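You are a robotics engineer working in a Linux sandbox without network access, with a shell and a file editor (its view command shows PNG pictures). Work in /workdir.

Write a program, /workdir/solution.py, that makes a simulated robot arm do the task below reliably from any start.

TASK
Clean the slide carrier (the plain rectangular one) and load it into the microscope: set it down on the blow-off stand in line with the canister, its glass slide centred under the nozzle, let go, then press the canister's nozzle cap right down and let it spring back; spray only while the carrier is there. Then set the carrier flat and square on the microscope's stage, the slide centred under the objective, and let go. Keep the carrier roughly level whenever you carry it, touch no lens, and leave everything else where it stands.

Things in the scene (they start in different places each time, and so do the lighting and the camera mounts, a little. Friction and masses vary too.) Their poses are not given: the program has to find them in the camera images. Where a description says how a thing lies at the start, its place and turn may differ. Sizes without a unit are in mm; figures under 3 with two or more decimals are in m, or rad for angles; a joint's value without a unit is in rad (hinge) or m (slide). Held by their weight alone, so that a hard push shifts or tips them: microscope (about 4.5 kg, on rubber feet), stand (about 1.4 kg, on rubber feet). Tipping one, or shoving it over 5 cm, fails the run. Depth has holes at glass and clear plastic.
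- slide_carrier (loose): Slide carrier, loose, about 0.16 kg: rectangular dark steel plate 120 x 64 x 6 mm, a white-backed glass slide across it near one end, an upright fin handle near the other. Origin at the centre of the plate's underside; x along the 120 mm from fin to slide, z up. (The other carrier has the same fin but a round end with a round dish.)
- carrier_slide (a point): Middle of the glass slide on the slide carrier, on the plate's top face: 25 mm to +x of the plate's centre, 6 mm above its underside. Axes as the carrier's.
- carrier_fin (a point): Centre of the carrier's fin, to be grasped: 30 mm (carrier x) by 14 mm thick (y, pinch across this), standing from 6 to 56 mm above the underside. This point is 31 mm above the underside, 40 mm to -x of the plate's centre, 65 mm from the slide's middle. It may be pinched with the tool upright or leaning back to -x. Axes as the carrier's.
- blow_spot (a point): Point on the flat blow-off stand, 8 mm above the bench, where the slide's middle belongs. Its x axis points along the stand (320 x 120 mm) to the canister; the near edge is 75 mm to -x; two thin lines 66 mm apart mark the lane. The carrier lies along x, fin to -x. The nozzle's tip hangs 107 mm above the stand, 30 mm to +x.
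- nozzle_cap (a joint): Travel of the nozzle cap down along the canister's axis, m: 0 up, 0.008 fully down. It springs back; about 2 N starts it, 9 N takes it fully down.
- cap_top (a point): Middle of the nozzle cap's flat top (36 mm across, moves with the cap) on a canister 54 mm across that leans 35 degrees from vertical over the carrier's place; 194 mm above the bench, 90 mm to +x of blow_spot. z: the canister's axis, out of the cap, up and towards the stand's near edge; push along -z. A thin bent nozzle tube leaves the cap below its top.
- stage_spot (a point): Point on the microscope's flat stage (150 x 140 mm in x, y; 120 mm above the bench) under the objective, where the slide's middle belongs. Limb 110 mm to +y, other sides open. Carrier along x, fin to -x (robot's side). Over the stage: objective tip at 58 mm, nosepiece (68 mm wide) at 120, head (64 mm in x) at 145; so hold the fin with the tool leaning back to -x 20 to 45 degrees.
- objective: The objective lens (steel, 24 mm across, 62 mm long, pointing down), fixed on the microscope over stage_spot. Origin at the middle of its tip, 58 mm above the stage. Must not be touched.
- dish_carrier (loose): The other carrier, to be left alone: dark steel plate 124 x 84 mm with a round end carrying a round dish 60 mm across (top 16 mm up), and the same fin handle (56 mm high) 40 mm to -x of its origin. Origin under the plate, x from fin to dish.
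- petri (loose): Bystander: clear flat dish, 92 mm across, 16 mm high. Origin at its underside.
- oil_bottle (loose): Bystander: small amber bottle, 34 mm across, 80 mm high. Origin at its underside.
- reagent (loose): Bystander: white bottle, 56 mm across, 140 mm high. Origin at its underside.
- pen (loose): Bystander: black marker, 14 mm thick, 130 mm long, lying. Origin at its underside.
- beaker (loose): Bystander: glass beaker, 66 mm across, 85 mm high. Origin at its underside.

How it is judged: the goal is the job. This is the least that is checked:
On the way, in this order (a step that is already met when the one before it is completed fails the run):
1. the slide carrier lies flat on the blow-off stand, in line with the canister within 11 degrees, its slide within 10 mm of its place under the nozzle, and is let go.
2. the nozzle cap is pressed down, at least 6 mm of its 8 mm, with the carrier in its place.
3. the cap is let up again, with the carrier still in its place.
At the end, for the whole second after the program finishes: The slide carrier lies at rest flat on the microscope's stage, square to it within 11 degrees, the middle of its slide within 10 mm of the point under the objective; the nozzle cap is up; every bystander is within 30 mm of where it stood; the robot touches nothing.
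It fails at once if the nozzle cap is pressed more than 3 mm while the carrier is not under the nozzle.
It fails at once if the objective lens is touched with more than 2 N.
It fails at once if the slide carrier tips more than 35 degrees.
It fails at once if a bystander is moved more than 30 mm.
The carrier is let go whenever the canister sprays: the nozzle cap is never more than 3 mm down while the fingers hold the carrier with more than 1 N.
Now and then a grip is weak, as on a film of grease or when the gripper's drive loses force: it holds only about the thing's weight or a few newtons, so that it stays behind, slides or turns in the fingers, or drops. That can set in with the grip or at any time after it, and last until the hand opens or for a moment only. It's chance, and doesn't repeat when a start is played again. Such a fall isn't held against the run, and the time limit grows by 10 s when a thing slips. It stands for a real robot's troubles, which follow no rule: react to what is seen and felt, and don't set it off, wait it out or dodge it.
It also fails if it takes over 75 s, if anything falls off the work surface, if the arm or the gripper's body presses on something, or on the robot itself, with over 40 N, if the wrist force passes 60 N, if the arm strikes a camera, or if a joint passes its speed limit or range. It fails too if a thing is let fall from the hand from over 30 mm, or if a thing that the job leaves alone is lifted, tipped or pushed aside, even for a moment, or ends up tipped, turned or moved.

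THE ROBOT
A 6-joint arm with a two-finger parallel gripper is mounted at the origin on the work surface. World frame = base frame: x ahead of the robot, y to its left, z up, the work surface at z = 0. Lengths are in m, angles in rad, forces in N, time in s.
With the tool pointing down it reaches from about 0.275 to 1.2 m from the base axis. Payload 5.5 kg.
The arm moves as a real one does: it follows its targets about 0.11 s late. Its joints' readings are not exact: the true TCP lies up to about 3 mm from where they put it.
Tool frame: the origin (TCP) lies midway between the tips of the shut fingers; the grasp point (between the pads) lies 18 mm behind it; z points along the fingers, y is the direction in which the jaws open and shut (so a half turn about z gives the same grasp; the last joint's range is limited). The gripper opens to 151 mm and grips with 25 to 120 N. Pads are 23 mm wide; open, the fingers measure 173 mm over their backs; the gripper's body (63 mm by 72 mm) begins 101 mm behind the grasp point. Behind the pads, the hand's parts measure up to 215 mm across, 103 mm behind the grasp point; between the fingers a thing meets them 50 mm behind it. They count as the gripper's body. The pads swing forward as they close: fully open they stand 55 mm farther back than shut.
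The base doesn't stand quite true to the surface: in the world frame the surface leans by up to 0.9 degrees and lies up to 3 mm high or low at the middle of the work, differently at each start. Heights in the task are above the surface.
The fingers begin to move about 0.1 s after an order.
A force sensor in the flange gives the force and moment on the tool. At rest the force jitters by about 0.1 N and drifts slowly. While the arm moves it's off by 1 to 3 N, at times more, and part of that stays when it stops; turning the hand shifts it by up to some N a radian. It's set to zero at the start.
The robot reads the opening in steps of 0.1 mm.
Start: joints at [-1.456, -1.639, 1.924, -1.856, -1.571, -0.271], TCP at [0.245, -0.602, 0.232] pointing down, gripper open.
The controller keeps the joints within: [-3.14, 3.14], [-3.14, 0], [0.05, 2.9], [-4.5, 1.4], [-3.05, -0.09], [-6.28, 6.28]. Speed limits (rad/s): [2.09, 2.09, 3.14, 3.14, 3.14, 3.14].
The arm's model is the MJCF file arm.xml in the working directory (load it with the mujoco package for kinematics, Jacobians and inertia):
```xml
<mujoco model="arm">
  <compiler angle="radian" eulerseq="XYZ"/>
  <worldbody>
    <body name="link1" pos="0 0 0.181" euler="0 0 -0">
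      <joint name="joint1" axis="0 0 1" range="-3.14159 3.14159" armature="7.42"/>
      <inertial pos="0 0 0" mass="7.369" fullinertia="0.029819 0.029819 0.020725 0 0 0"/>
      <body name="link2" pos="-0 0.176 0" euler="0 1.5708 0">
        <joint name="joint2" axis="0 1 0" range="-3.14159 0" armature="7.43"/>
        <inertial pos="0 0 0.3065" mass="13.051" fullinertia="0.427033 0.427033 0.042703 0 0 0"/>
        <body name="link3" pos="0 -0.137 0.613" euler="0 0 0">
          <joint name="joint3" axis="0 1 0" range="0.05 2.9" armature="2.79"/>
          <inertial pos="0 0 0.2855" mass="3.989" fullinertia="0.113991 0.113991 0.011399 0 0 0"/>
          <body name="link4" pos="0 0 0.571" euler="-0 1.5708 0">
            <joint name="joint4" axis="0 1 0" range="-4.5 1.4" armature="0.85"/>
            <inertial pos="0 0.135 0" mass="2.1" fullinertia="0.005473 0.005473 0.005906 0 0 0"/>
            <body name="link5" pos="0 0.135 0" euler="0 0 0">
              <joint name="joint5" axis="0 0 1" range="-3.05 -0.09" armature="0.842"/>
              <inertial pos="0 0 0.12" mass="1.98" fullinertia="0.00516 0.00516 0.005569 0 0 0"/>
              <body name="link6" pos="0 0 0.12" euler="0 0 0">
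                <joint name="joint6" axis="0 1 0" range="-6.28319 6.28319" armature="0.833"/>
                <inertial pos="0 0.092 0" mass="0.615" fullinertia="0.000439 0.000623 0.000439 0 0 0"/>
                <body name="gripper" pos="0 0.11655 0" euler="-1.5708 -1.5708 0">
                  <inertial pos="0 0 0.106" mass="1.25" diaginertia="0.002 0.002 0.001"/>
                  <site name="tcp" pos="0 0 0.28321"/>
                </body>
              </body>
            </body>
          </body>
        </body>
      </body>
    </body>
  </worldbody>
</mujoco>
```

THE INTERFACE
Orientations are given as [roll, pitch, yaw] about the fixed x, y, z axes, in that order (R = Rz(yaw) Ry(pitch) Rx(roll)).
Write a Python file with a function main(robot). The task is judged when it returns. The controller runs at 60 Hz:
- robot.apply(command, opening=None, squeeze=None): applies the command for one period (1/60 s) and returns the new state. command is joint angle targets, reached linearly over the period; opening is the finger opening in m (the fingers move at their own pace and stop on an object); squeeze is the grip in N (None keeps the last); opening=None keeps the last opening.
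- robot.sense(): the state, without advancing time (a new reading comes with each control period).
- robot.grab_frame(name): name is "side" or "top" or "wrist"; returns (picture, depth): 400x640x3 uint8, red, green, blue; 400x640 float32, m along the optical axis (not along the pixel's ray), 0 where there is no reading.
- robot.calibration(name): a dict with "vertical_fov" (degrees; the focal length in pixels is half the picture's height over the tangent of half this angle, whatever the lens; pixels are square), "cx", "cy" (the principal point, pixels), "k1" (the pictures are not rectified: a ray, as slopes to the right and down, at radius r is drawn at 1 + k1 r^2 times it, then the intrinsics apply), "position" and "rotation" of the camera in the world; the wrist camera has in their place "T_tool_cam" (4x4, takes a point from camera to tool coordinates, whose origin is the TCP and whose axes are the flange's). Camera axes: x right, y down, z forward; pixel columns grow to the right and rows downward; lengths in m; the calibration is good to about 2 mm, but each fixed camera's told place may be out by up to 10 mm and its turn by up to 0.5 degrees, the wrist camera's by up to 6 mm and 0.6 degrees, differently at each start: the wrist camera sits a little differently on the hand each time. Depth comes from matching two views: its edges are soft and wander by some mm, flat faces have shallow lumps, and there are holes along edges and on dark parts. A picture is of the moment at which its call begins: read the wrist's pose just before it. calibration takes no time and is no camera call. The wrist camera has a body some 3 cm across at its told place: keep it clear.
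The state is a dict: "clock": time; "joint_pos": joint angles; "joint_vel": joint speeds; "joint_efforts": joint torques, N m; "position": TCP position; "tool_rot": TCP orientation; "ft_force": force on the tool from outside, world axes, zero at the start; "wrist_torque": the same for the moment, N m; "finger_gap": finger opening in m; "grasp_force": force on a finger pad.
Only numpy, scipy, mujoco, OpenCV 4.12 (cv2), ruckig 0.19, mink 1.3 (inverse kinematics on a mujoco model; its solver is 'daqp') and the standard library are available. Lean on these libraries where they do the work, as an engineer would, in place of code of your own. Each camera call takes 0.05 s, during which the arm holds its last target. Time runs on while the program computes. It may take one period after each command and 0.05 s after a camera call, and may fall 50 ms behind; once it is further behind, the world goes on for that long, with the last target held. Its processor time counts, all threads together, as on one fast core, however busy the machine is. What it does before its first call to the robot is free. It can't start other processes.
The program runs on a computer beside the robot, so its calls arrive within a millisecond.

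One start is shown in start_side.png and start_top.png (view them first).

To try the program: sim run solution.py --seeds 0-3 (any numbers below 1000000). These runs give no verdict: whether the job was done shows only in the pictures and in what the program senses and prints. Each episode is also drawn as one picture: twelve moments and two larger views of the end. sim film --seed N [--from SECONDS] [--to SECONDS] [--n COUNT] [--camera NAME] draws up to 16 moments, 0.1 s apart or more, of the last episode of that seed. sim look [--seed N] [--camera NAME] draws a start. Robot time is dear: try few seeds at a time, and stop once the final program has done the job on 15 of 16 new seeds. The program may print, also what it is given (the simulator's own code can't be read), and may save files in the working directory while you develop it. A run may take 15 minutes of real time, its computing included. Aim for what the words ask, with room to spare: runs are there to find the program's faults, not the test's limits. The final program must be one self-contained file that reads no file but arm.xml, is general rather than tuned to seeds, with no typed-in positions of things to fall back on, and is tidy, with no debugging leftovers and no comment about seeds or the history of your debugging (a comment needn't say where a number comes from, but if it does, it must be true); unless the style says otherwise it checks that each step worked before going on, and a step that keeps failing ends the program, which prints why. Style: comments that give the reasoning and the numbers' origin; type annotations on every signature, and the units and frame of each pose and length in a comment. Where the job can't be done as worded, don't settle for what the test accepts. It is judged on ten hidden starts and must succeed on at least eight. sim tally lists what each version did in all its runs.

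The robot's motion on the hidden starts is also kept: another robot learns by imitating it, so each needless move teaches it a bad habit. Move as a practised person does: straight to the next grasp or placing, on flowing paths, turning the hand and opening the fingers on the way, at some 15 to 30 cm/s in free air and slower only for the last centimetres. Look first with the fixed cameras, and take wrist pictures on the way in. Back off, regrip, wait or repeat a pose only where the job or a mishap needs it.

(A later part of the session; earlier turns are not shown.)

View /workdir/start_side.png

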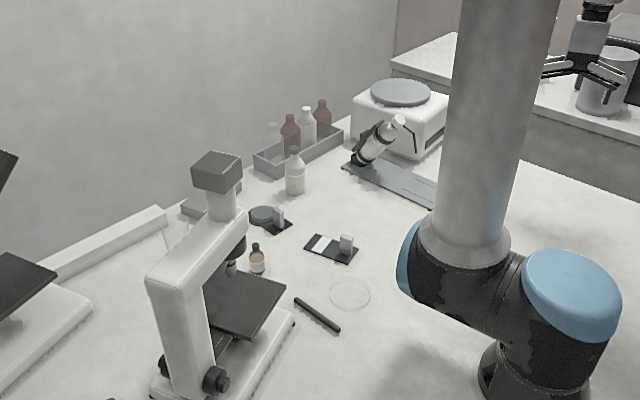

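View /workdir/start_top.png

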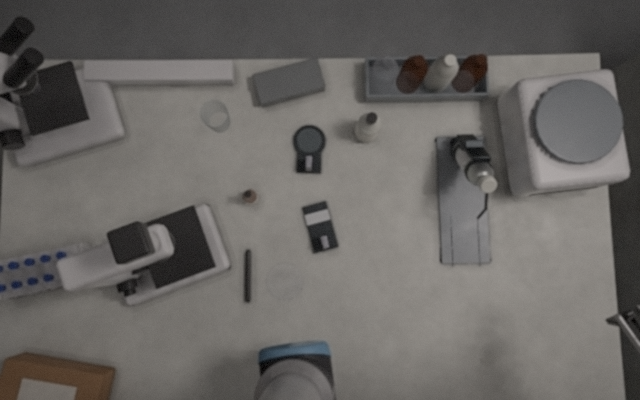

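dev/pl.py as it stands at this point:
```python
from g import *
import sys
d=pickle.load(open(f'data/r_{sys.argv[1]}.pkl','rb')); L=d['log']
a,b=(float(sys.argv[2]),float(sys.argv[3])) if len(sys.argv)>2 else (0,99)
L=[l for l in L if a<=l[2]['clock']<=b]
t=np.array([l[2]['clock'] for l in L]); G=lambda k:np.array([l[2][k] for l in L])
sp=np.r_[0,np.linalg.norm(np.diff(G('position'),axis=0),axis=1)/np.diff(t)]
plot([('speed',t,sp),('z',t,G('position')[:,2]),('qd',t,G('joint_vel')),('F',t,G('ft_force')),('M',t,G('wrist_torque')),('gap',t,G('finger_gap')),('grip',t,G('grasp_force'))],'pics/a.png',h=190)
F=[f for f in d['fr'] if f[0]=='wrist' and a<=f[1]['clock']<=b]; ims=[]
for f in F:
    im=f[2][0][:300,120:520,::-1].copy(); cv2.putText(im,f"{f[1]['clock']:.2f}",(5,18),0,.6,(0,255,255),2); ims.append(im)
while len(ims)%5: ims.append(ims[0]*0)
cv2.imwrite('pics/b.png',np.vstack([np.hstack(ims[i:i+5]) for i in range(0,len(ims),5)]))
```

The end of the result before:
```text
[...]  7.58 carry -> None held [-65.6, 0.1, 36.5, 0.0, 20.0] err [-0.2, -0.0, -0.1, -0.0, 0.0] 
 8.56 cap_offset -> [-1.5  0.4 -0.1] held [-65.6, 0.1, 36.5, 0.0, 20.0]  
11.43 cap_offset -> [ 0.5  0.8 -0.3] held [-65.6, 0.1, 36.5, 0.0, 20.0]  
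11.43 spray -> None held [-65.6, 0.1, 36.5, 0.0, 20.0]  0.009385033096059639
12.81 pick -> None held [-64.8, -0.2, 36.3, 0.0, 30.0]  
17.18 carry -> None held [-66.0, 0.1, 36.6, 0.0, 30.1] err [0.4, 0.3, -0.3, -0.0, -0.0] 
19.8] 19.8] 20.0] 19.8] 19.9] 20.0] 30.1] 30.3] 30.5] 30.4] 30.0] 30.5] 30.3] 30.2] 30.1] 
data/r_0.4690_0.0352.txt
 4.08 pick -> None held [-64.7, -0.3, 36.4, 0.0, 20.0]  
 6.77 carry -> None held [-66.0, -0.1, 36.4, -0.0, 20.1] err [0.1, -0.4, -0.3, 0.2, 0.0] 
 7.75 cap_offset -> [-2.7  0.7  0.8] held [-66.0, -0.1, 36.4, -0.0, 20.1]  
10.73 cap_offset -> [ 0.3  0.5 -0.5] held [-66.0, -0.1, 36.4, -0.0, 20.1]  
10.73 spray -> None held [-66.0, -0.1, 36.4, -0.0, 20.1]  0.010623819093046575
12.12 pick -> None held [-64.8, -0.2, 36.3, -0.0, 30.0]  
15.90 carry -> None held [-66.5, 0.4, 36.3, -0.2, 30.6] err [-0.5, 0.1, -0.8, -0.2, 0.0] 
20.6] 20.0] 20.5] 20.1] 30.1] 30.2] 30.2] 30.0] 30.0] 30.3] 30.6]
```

```bash
cd /workdir; ls pics; sed -n '/12.61/,$p;/^1[1-5]/p' data/r_0.4293_0.0159.txt | grep watch; python dev/pl.py 0.4293_0.0159 11.3 15.5; sim film --seed 3 --from 10.2 --to 11.9 --n 8 --camera top;  sim film --seed 3 --from 10.2 --to 11.9 --n 8 --camera side
```

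View /workdir/pics/a.png

```text
a.png
all_side.png
all_top.png
b.png
film_14_0.png
film_14_1.png
film_16_0.png
film_16_1.png
film_22_2.png
film_22_3.png
film_22_4.png
film_22_5.png
film_22_6.png
film_22_7.png
12.03 watch_grip -> True held [-65.8, 0.2, 44.0, 0.0, 29.9]  
12.44 watch_grip -> True held [-66.4, 0.1, 49.0, -0.1, 30.6]  
12.88 watch_grip -> True held [-66.2, 0.0, 49.5, -0.1, 30.3]  
13.29 watch_grip -> True held [-65.9, 0.1, 49.5, -0.1, 30.0]  
13.71 watch_grip -> True held [-66.2, 0.0, 49.6, -0.1, 30.2]  
14.12 watch_grip -> True held [-66.3, -0.0, 49.1, -0.1, 30.4]  
14.32 watch_grip -> True held [-66.0, 0.3, 49.3, -0.2, 30.2]  
picture: /workdir/pics/part_0_3.png
picture: /workdir/pics/part_1_3.png
```

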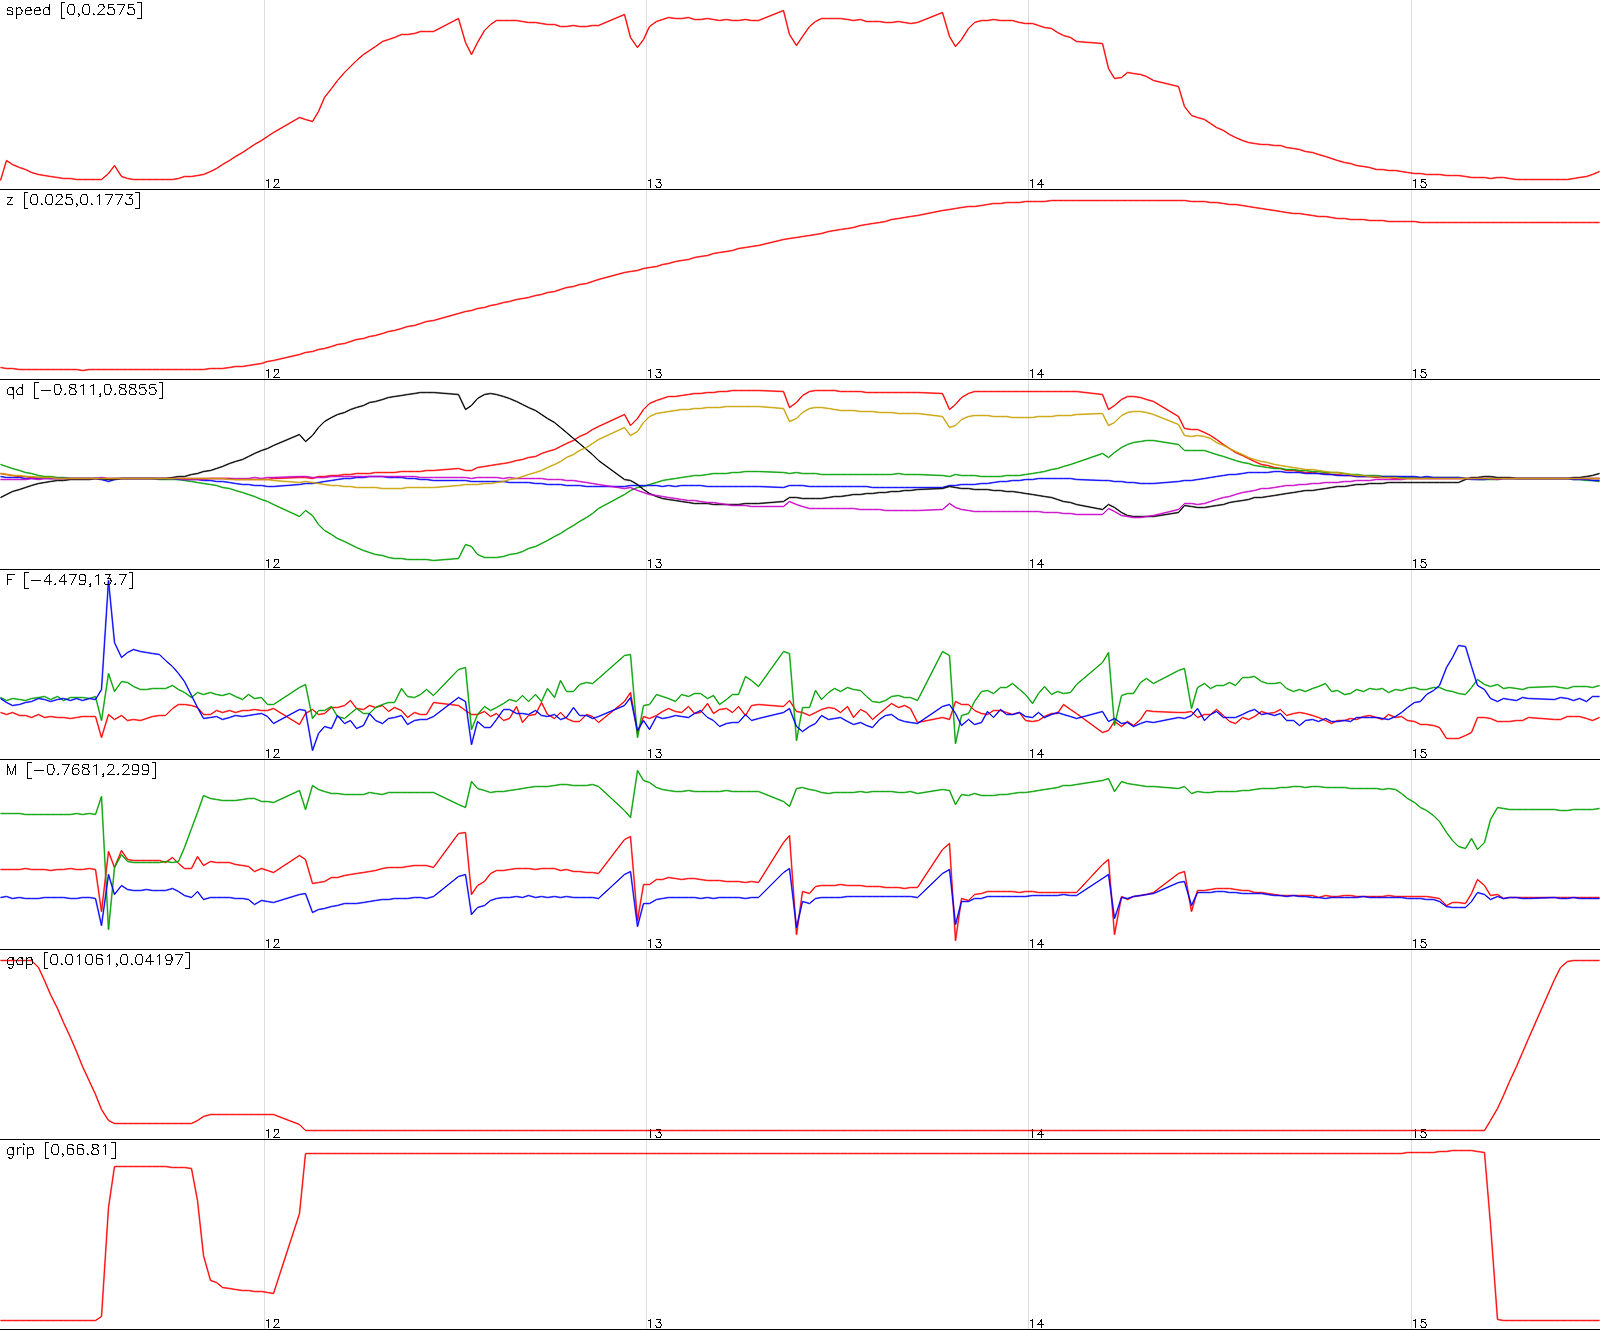

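View /workdir/pics/film_22_3.png

View /workdir/pics/part_0_3.png

View /workdir/pics/part_1_3.png

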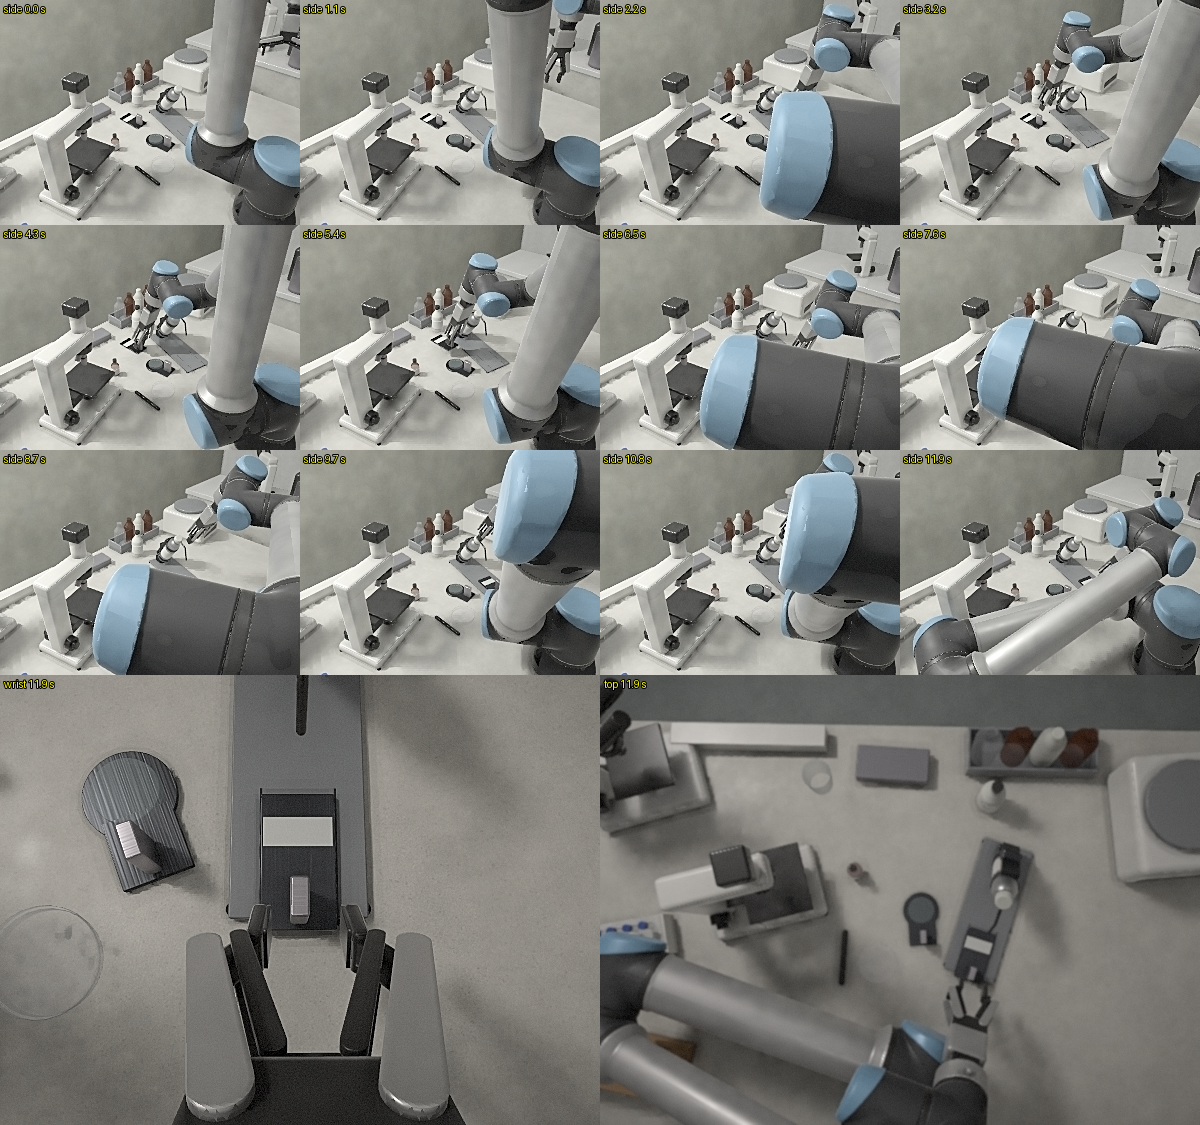

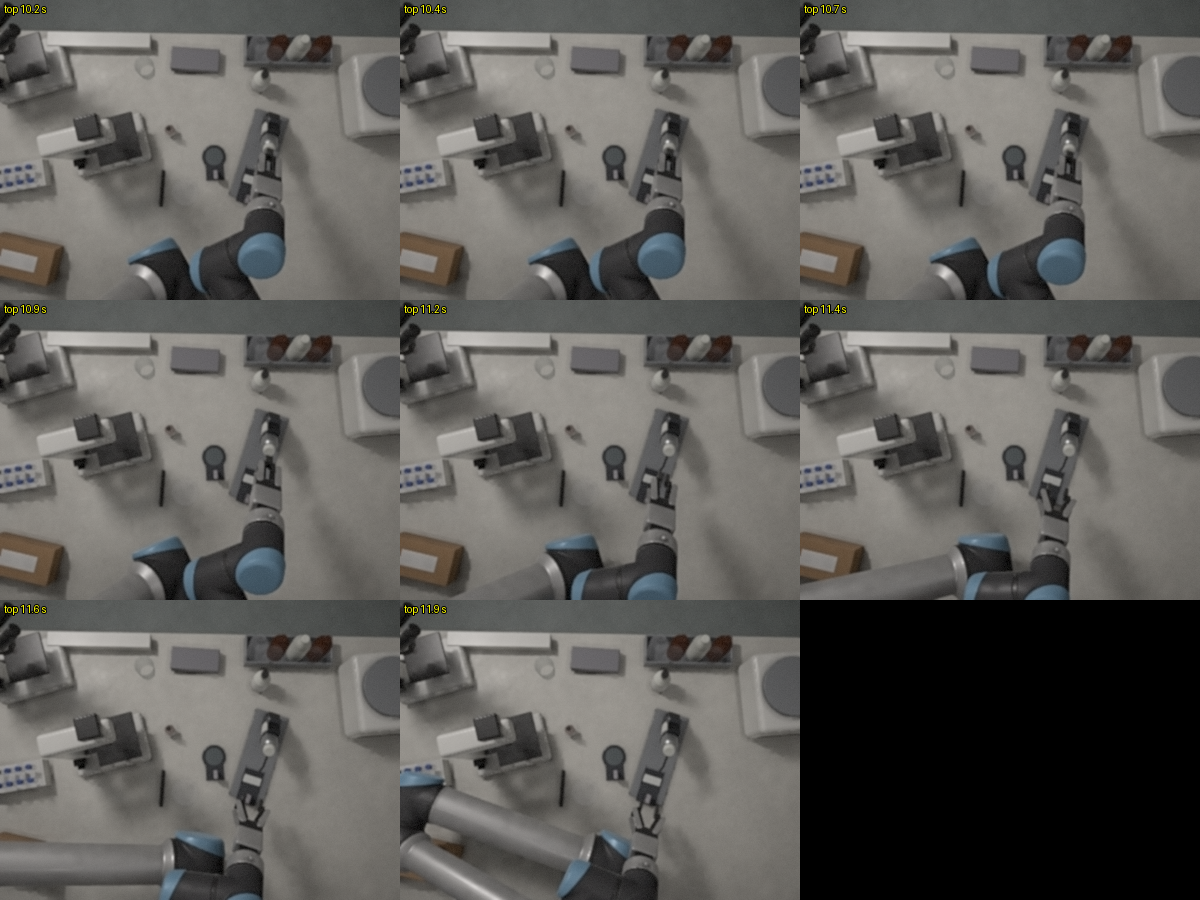

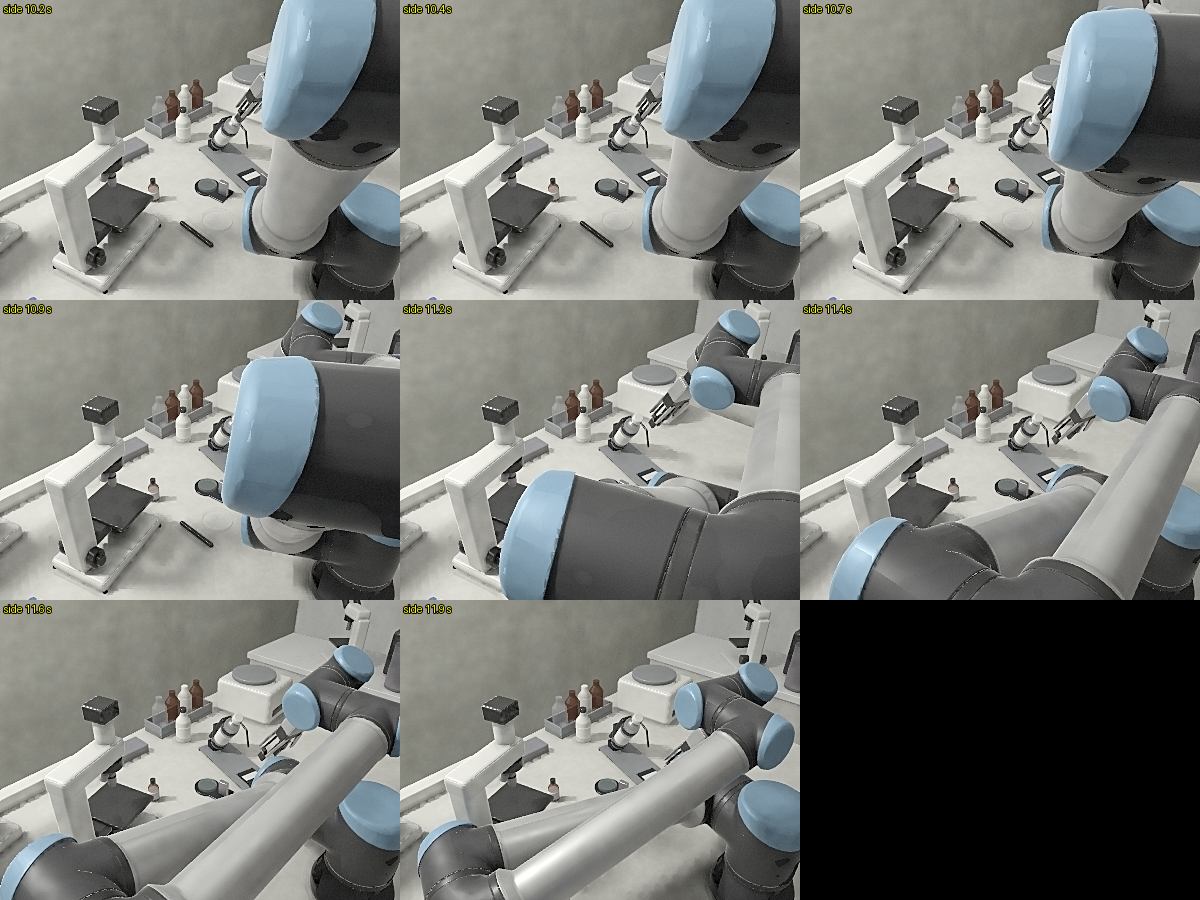

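```bash
cd /workdir; cat > dev/caps.py <<'E'
import sys; sys.path.insert(0,'/workdir')
import numpy as np, mujoco, solution as S
np.set_printoptions(suppress=True,linewidth=200)
M=S.MODEL; D=mujoco.MjData(M)
C=dict(base=('link1',(0,0,-.13),(0,0,.03),.08),sh=('link2',(0,-.13,0),(0,.03,0),.08),up=('link2',(0,0,0),(0,0,.6),.06),el=('link3',(0,.015,0),(0,.145,0),.065),fo=('link3',(0,0,.01),(0,0,.57),.045),
 w1=('link4',(0,-.02,0),(0,.12,0),.052),w2=('link5',(0,0,-.03),(0,0,.13),.05),w3=('link5',(0,-.02,.12),(0,.11,.12),.05),gr=('gripper',(0,0,0),(0,0,.15),.045))
def segs(q):
    D.qpos[:]=q; mujoco.mj_kinematics(M,D); o={}
    for k,(b,a,c,r) in C.items():
        B=D.body(b); R=B.xmat.reshape(3,3); o[k]=(np.linspace(B.xpos+R@a,B.xpos+R@c,25),r)
    return o
def selfc(q):
    o=segs(q); best=(9,'')
    for a in('base','sh','up'):
        for b in('fo','w1','w2','w3','gr'):
            if (a,b)==('up','fo'): continue
            d=np.linalg.norm(o[a][0][:,None]-o[b][0],axis=2).min()-o[a][1]-o[b][1]
            best=min(best,(d,a+'-'+b))
    return best
class F:
    def sense(s): return dict(joint_pos=np.array([-1.456,-1.639,1.924,-1.856,-1.571,-.271]),ft_force=np.zeros(3),position=np.array([.2446,-.6022,.232]),tool_rot=np.array([np.pi,0,-1.185]))
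def ik(p):
    a=S.Arm(F())
    for s in np.linspace(0,1,60)[1:]: q=a.solve(a.lead+s*(p-a.lead))
    return q
if __name__=='__main__':
  for st in [(.427,-.19,-16),(.41,-.16,-20),(.47,-.16,-19),(.397,-.27,-17)]:
    T=S.frame((st[0],st[1],.008),np.radians(st[2])); print(st)
    for lean,back,up in [(30,.06,0),(30,.045,0),(30,0,0),(30,0,.05),(27,0,0),(25,0,0),(20,0,0),(15,0,0)]:
        H=T@S.frame((-.065,0,.036+up),0,np.radians(lean))@S.frame((0,0,back))
        try: q=ik(S.hand_pose(H))
        except S.Failure: print('  ',lean,back,'unreach'); continue
        o=segs(q); print('  ',lean,back,up,'r',np.hypot(*S.to_parent(H,[0,0,.382])[:2]).round(3),q.round(2),selfc(q),'elbow',o['up'][0][-1].round(2),'cam',min(np.linalg.norm(v[0]-[-.09,.64,.79],axis=1).min()-v[1] for v in o.values()).round(3))
E
python dev/caps.py; python - <<'E'
import sys; sys.path[:0]=['/workdir','/workdir/dev']
import pickle,glob,numpy as np, solution as S
# microscope profile and nozzle, from wrist pictures of finished runs
import cv2
im=np.full((900,1500,3),255,np.uint8)
for fn in glob.glob('data/r_*.pkl'):
    d=pickle.load(open(fn,'rb')); L=S.Lens(d['cal']['wrist']); J=d['J']
    for n,s,f in d['fr'][2:]:
        v=S.View(f,L,S.rpy_frame(s['position'],s['tool_rot'])@S.HAND_IN_TCP@J['mount']); P,ok=v.lift(S.PIXELS[::2,::2]); P=P[ok]
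        h=S.to_local(v.camera@np.linalg.inv(J['mount']),P); P=P[~((np.abs(h[:,0])<.045)&(np.abs(h[:,1])<.08)&(h[:,2]>-.03))]
        q=S.to_local(J['stand'],P); q=q[(np.abs(q[:,1])<.012)&(q[:,0]>-.05)&(q[:,0]<.25)&(q[:,2]<.25)&(q[:,2]>0)]; im[(850-q[:,2]*2500).astype(int),(150+q[:,0]*2500).astype(int)]=0
for i in range(12):
    d=pickle.load(open(f'data/s{i}.pkl','rb')); c=d['top_cal']; U=S.Survey(S.View(d['top'],S.Lens(c),S.rpy_frame(c['position'],c['rotation']))); T=U.find_stage().pose
    q=S.to_local(T,U.points[U.valid]); q=q[(np.abs(q[:,1])<.03)&(np.abs(q[:,0])<.1)&(q[:,2]>0)&(q[:,2]<.32)]; im[(850-q[:,2]*2500).astype(int),(1200+q[:,0]*2500).astype(int)]=(0,0,255)
for k in range(0,35,5):
    cv2.line(im,(0,850-k*25),(1500,850-k*25),(200,200,0))
for k in range(-1,6): cv2.line(im,(150+k*125,0),(150+k*125,900),(200,200,0))
for k in range(-2,3): cv2.line(im,(1200+k*125,0),(1200+k*125,900),(200,200,0))
for l in (20,25,30):
    c=S.to_parent(S.frame((-.065,0,.036),0,np.radians(l)),[.098,0,.206]); cv2.circle(im,(int(1200+c[0]*2500),int(850-c[2]*2500)),38,(255,0,0))
cv2.imwrite('pics/a.png',im)
E
```

View /workdir/pics/a.png

```text
(0.427, -0.19, -16)
   30 0.06 0 r 0.188 [-1.81 -2.96  2.73 -1.36 -1.05 -1.52] (np.float64(-0.0024784484290960584), 'sh-gr') elbow [0.31 0.53 0.29] cam 0.512
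   30 0.045 0 r 0.195 [-1.71 -2.9   2.77 -1.51 -1.05 -1.41] (np.float64(0.010846092038509614), 'sh-gr') elbow [0.26 0.55 0.32] cam 0.457
   30 0 0 r 0.217 [-1.51 -2.69  2.86 -1.93 -1.08 -1.19] (np.float64(0.010935793387731464), 'base-w1') elbow [0.15 0.55 0.44] cam 0.304
   30 0 0.05 r 0.217 [-1.51 -2.72  2.77 -1.81 -1.08 -1.19] (np.float64(0.060483092653928046), 'base-w1') elbow [0.14 0.56 0.43] cam 0.317
   27 0 0 r 0.234 [-1.4  -2.54  2.84 -2.09 -1.15 -1.07] (np.float64(0.021441230849803046), 'base-w1') elbow [0.09 0.52 0.52] cam 0.236
   25 0 0 r 0.245 [-1.34 -2.47  2.83 -2.16 -1.19 -1.01] (np.float64(0.03118352420494267), 'base-w1') elbow [0.06 0.5  0.56] cam 0.215
   20 0 0 r 0.275 [-1.2  -2.31  2.78 -2.25 -1.29 -0.89] (np.float64(0.06059709511182302), 'base-w1') elbow [0.02 0.44 0.62] cam 0.201
   15 0 0 r 0.306 [-1.1  -2.2   2.72 -2.28 -1.38 -0.8 ] (np.float64(0.09311864726095498), 'base-w1') elbow [-0.    0.39  0.67] cam 0.211
(0.41, -0.16, -20)
   30 0.06 unreach
   30 0.045 unreach
   30 0 0 r 0.184 [-1.64 -3.08  2.84 -1.49 -1.07 -1.25] (np.float64(-0.016478215357270745), 'sh-gr') elbow [0.22 0.59 0.22] cam 0.536
   30 0 0.05 r 0.184 [-1.64 -3.02  2.75 -1.46 -1.07 -1.25] (np.float64(0.0040241098804208175), 'sh-gr') elbow [0.22 0.58 0.25] cam 0.501
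   27 0 0 r 0.202 [-1.44 -2.84  2.85 -1.81 -1.16 -1.04] (np.float64(0.015491303974763206), 'base-w1') elbow [0.1  0.59 0.36] cam 0.37
   25 0 0 r 0.214 [-1.35 -2.72  2.85 -1.95 -1.21 -0.95] (np.float64(0.01898281418619), 'base-w1') elbow [0.05 0.57 0.43] cam 0.301
   20 0 0 r 0.245 [-1.18 -2.49  2.81 -2.13 -1.31 -0.8 ] (np.float64(0.0413663536681232), 'base-w1') elbow [-0.02  0.51  0.55] cam 0.209
   15 0 0 r 0.276 [-1.07 -2.33  2.76 -2.2  -1.4  -0.7 ] (np.float64(0.0716439278533951), 'base-w1') elbow [-0.05  0.45  0.62] cam 0.184
(0.47, -0.16, -19)
   30 0.06 0 r 0.21 [-1.3  -2.75  2.8  -1.94 -1.15 -0.9 ] (np.float64(0.04705019068976691), 'base-w1') elbow [0.02 0.58 0.41] cam 0.315
   30 0.045 0 r 0.218 [-1.25 -2.67  2.82 -2.06 -1.16 -0.85] (np.float64(0.03284778643365167), 'base-w1') elbow [-0.    0.56  0.45] cam 0.277
   30 0 0 r 0.24 [-1.13 -2.39  2.88 -2.44 -1.2  -0.73] (np.float64(0.00028648499080900086), 'base-w1') elbow [-0.03  0.47  0.59] cam 0.191
   30 0 0.05 r 0.24 [-1.13 -2.5   2.8  -2.25 -1.2  -0.73] (np.float64(0.04656725011743396), 'base-w1') elbow [-0.04  0.51  0.54] cam 0.208
   27 0 0 r 0.258 [-1.06 -2.31  2.85 -2.47 -1.26 -0.68] (np.float64(0.0215960097803325), 'base-w1') elbow [-0.04  0.44  0.63] cam 0.186
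   25 0 0 r 0.27 [-1.03 -2.26  2.82 -2.48 -1.3  -0.65] (np.float64(0.036265814958619975), 'base-w1') elbow [-0.05  0.42  0.64] cam 0.191
   20 0 0 r 0.301 [-0.94 -2.16  2.76 -2.46 -1.37 -0.58] (np.float64(0.07336900476418268), 'base-w1') elbow [-0.05  0.37  0.68] cam 0.212
   15 0 0 r 0.333 [-0.88 -2.08  2.7  -2.41 -1.44 -0.53] (np.float64(0.10675799171394175), 'up-w2') elbow [-0.05  0.34  0.7 ] cam 0.239
(0.397, -0.27, -17)
   30 0.06 0 r 0.224 [-1.88 -2.68  2.73 -1.61 -1.05 -1.58] (np.float64(0.0438240867959451), 'sh-gr') elbow [0.33 0.46 0.45] cam 0.41
   30 0.045 0 r 0.229 [-1.82 -2.64  2.75 -1.71 -1.05 -1.52] (np.float64(0.05286220238819994), 'sh-gr') elbow [0.3  0.47 0.47] cam 0.375
   30 0 0 r 0.247 [-1.69 -2.46  2.83 -2.04 -1.06 -1.36] (np.float64(0.030688441644665977), 'base-w1') elbow [0.23 0.44 0.56] cam 0.281
   30 0 0.05 r 0.247 [-1.69 -2.53  2.74 -1.89 -1.06 -1.36] (np.float64(0.07798921669519093), 'base-w1') elbow [0.23 0.47 0.53] cam 0.293
   27 0 0 r 0.262 [-1.6  -2.38  2.81 -2.14 -1.12 -1.27] (np.float64(0.0438686903847895), 'base-w1') elbow [0.19 0.43 0.6 ] cam 0.248
   25 0 0 r 0.272 [-1.54 -2.33  2.79 -2.18 -1.16 -1.21] (np.float64(0.05392952108028818), 'base-w1') elbow [0.16 0.42 0.62] cam 0.237
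   20 0 0 r 0.299 [-1.41 -2.22  2.74 -2.25 -1.26 -1.09] (np.float64(0.08190196803355265), 'base-w1') elbow [0.12 0.38 0.66] cam 0.24
   15 0 0 r 0.327 [-1.31 -2.13  2.69 -2.28 -1.35 -0.99] (np.float64(0.11080325589523439), 'up-w2') elbow [0.09 0.35 0.69] cam 0.264
```

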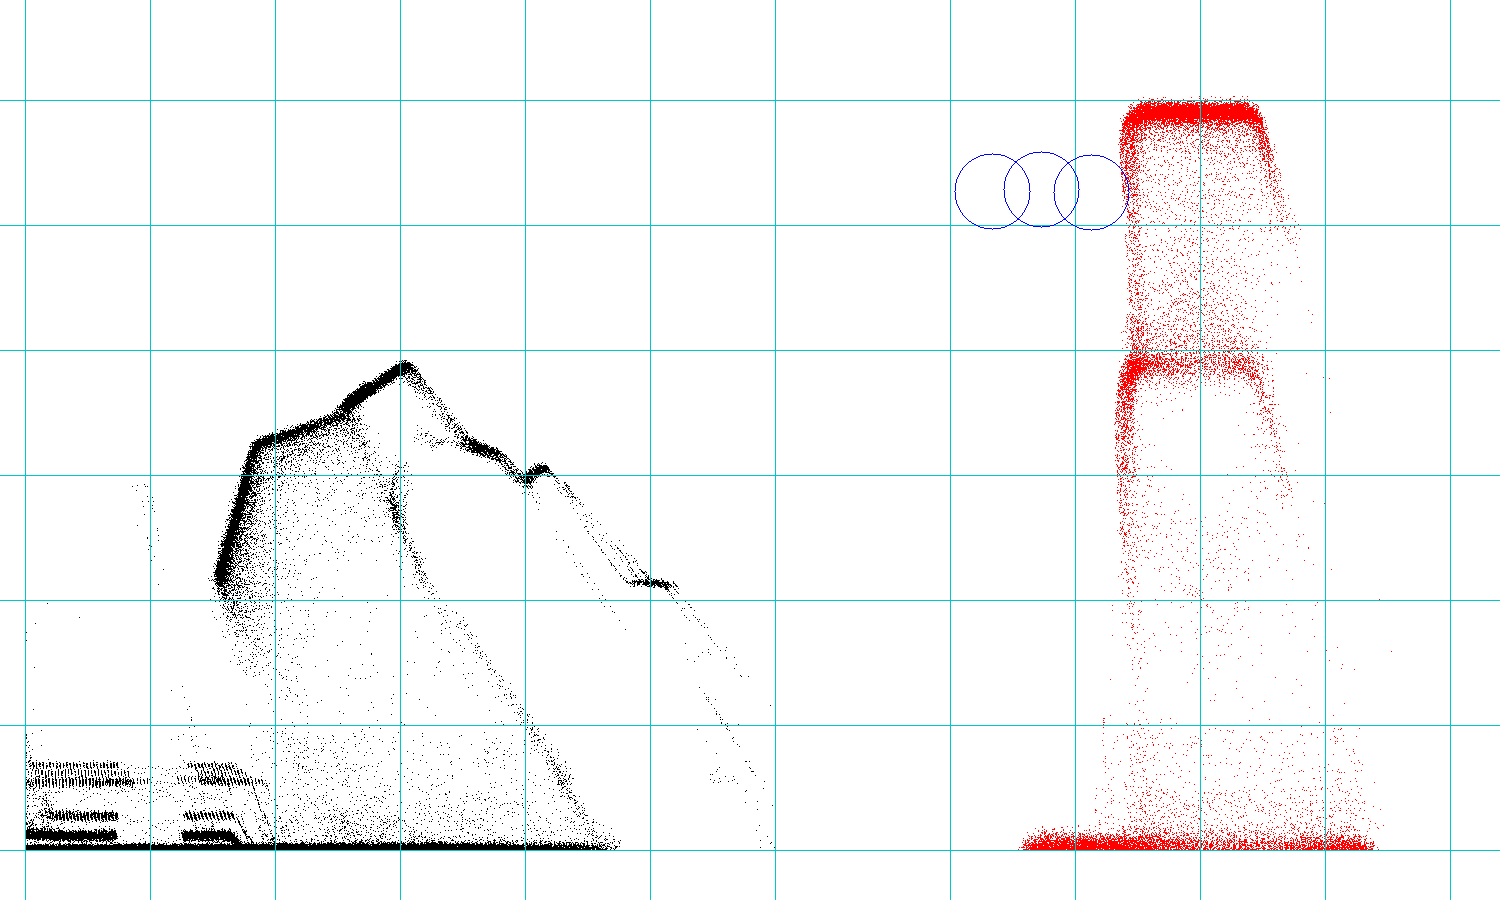

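```bash
cd /workdir; for s in $(seq 100 129); do sim look --seed $s --camera top; done > dev/looks.txt; head -2 dev/looks.txt; python - <<'E'
import cv2,numpy as np,re
f=re.findall(r'/workdir/\S+png',open('dev/looks.txt').read()); ims=[cv2.imread(x) for x in f]; print(ims[0].shape,len(ims))
ims=[cv2.resize(i,(640,400))[80:330,110:510] for i in ims]
for k,i in enumerate(ims): cv2.putText(i,str(100+k),(5,15),0,.5,(0,255,255))
cv2.imwrite('pics/b.png',np.vstack([np.hstack(ims[r*5:r*5+5]) for r in range(6)]))
E
python dev/pl.py 0.4293_0.0159 0 16; cp pics/b.png pics/c.png;  python - <<'E'
import cv2,numpy as np,re
f=re.findall(r'/workdir/\S+png',open('/workdir/dev/looks.txt').read()); ims=[cv2.resize(cv2.imread(x),(640,400))[80:330,110:510].copy() for x in f]
for k,i in enumerate(ims): cv2.putText(i,str(100+k),(5,15),0,.5,(0,255,255))
cv2.imwrite('/workdir/pics/b.png',np.vstack([np.hstack(ims[r*5:r*5+5]) for r in range(6)]))
E
```

View /workdir/pics/b.png

View /workdir/pics/c.png

```text
picture: /workdir/pics/look_1.png
picture: /workdir/pics/look_2.png
(400, 640, 3) 30
```

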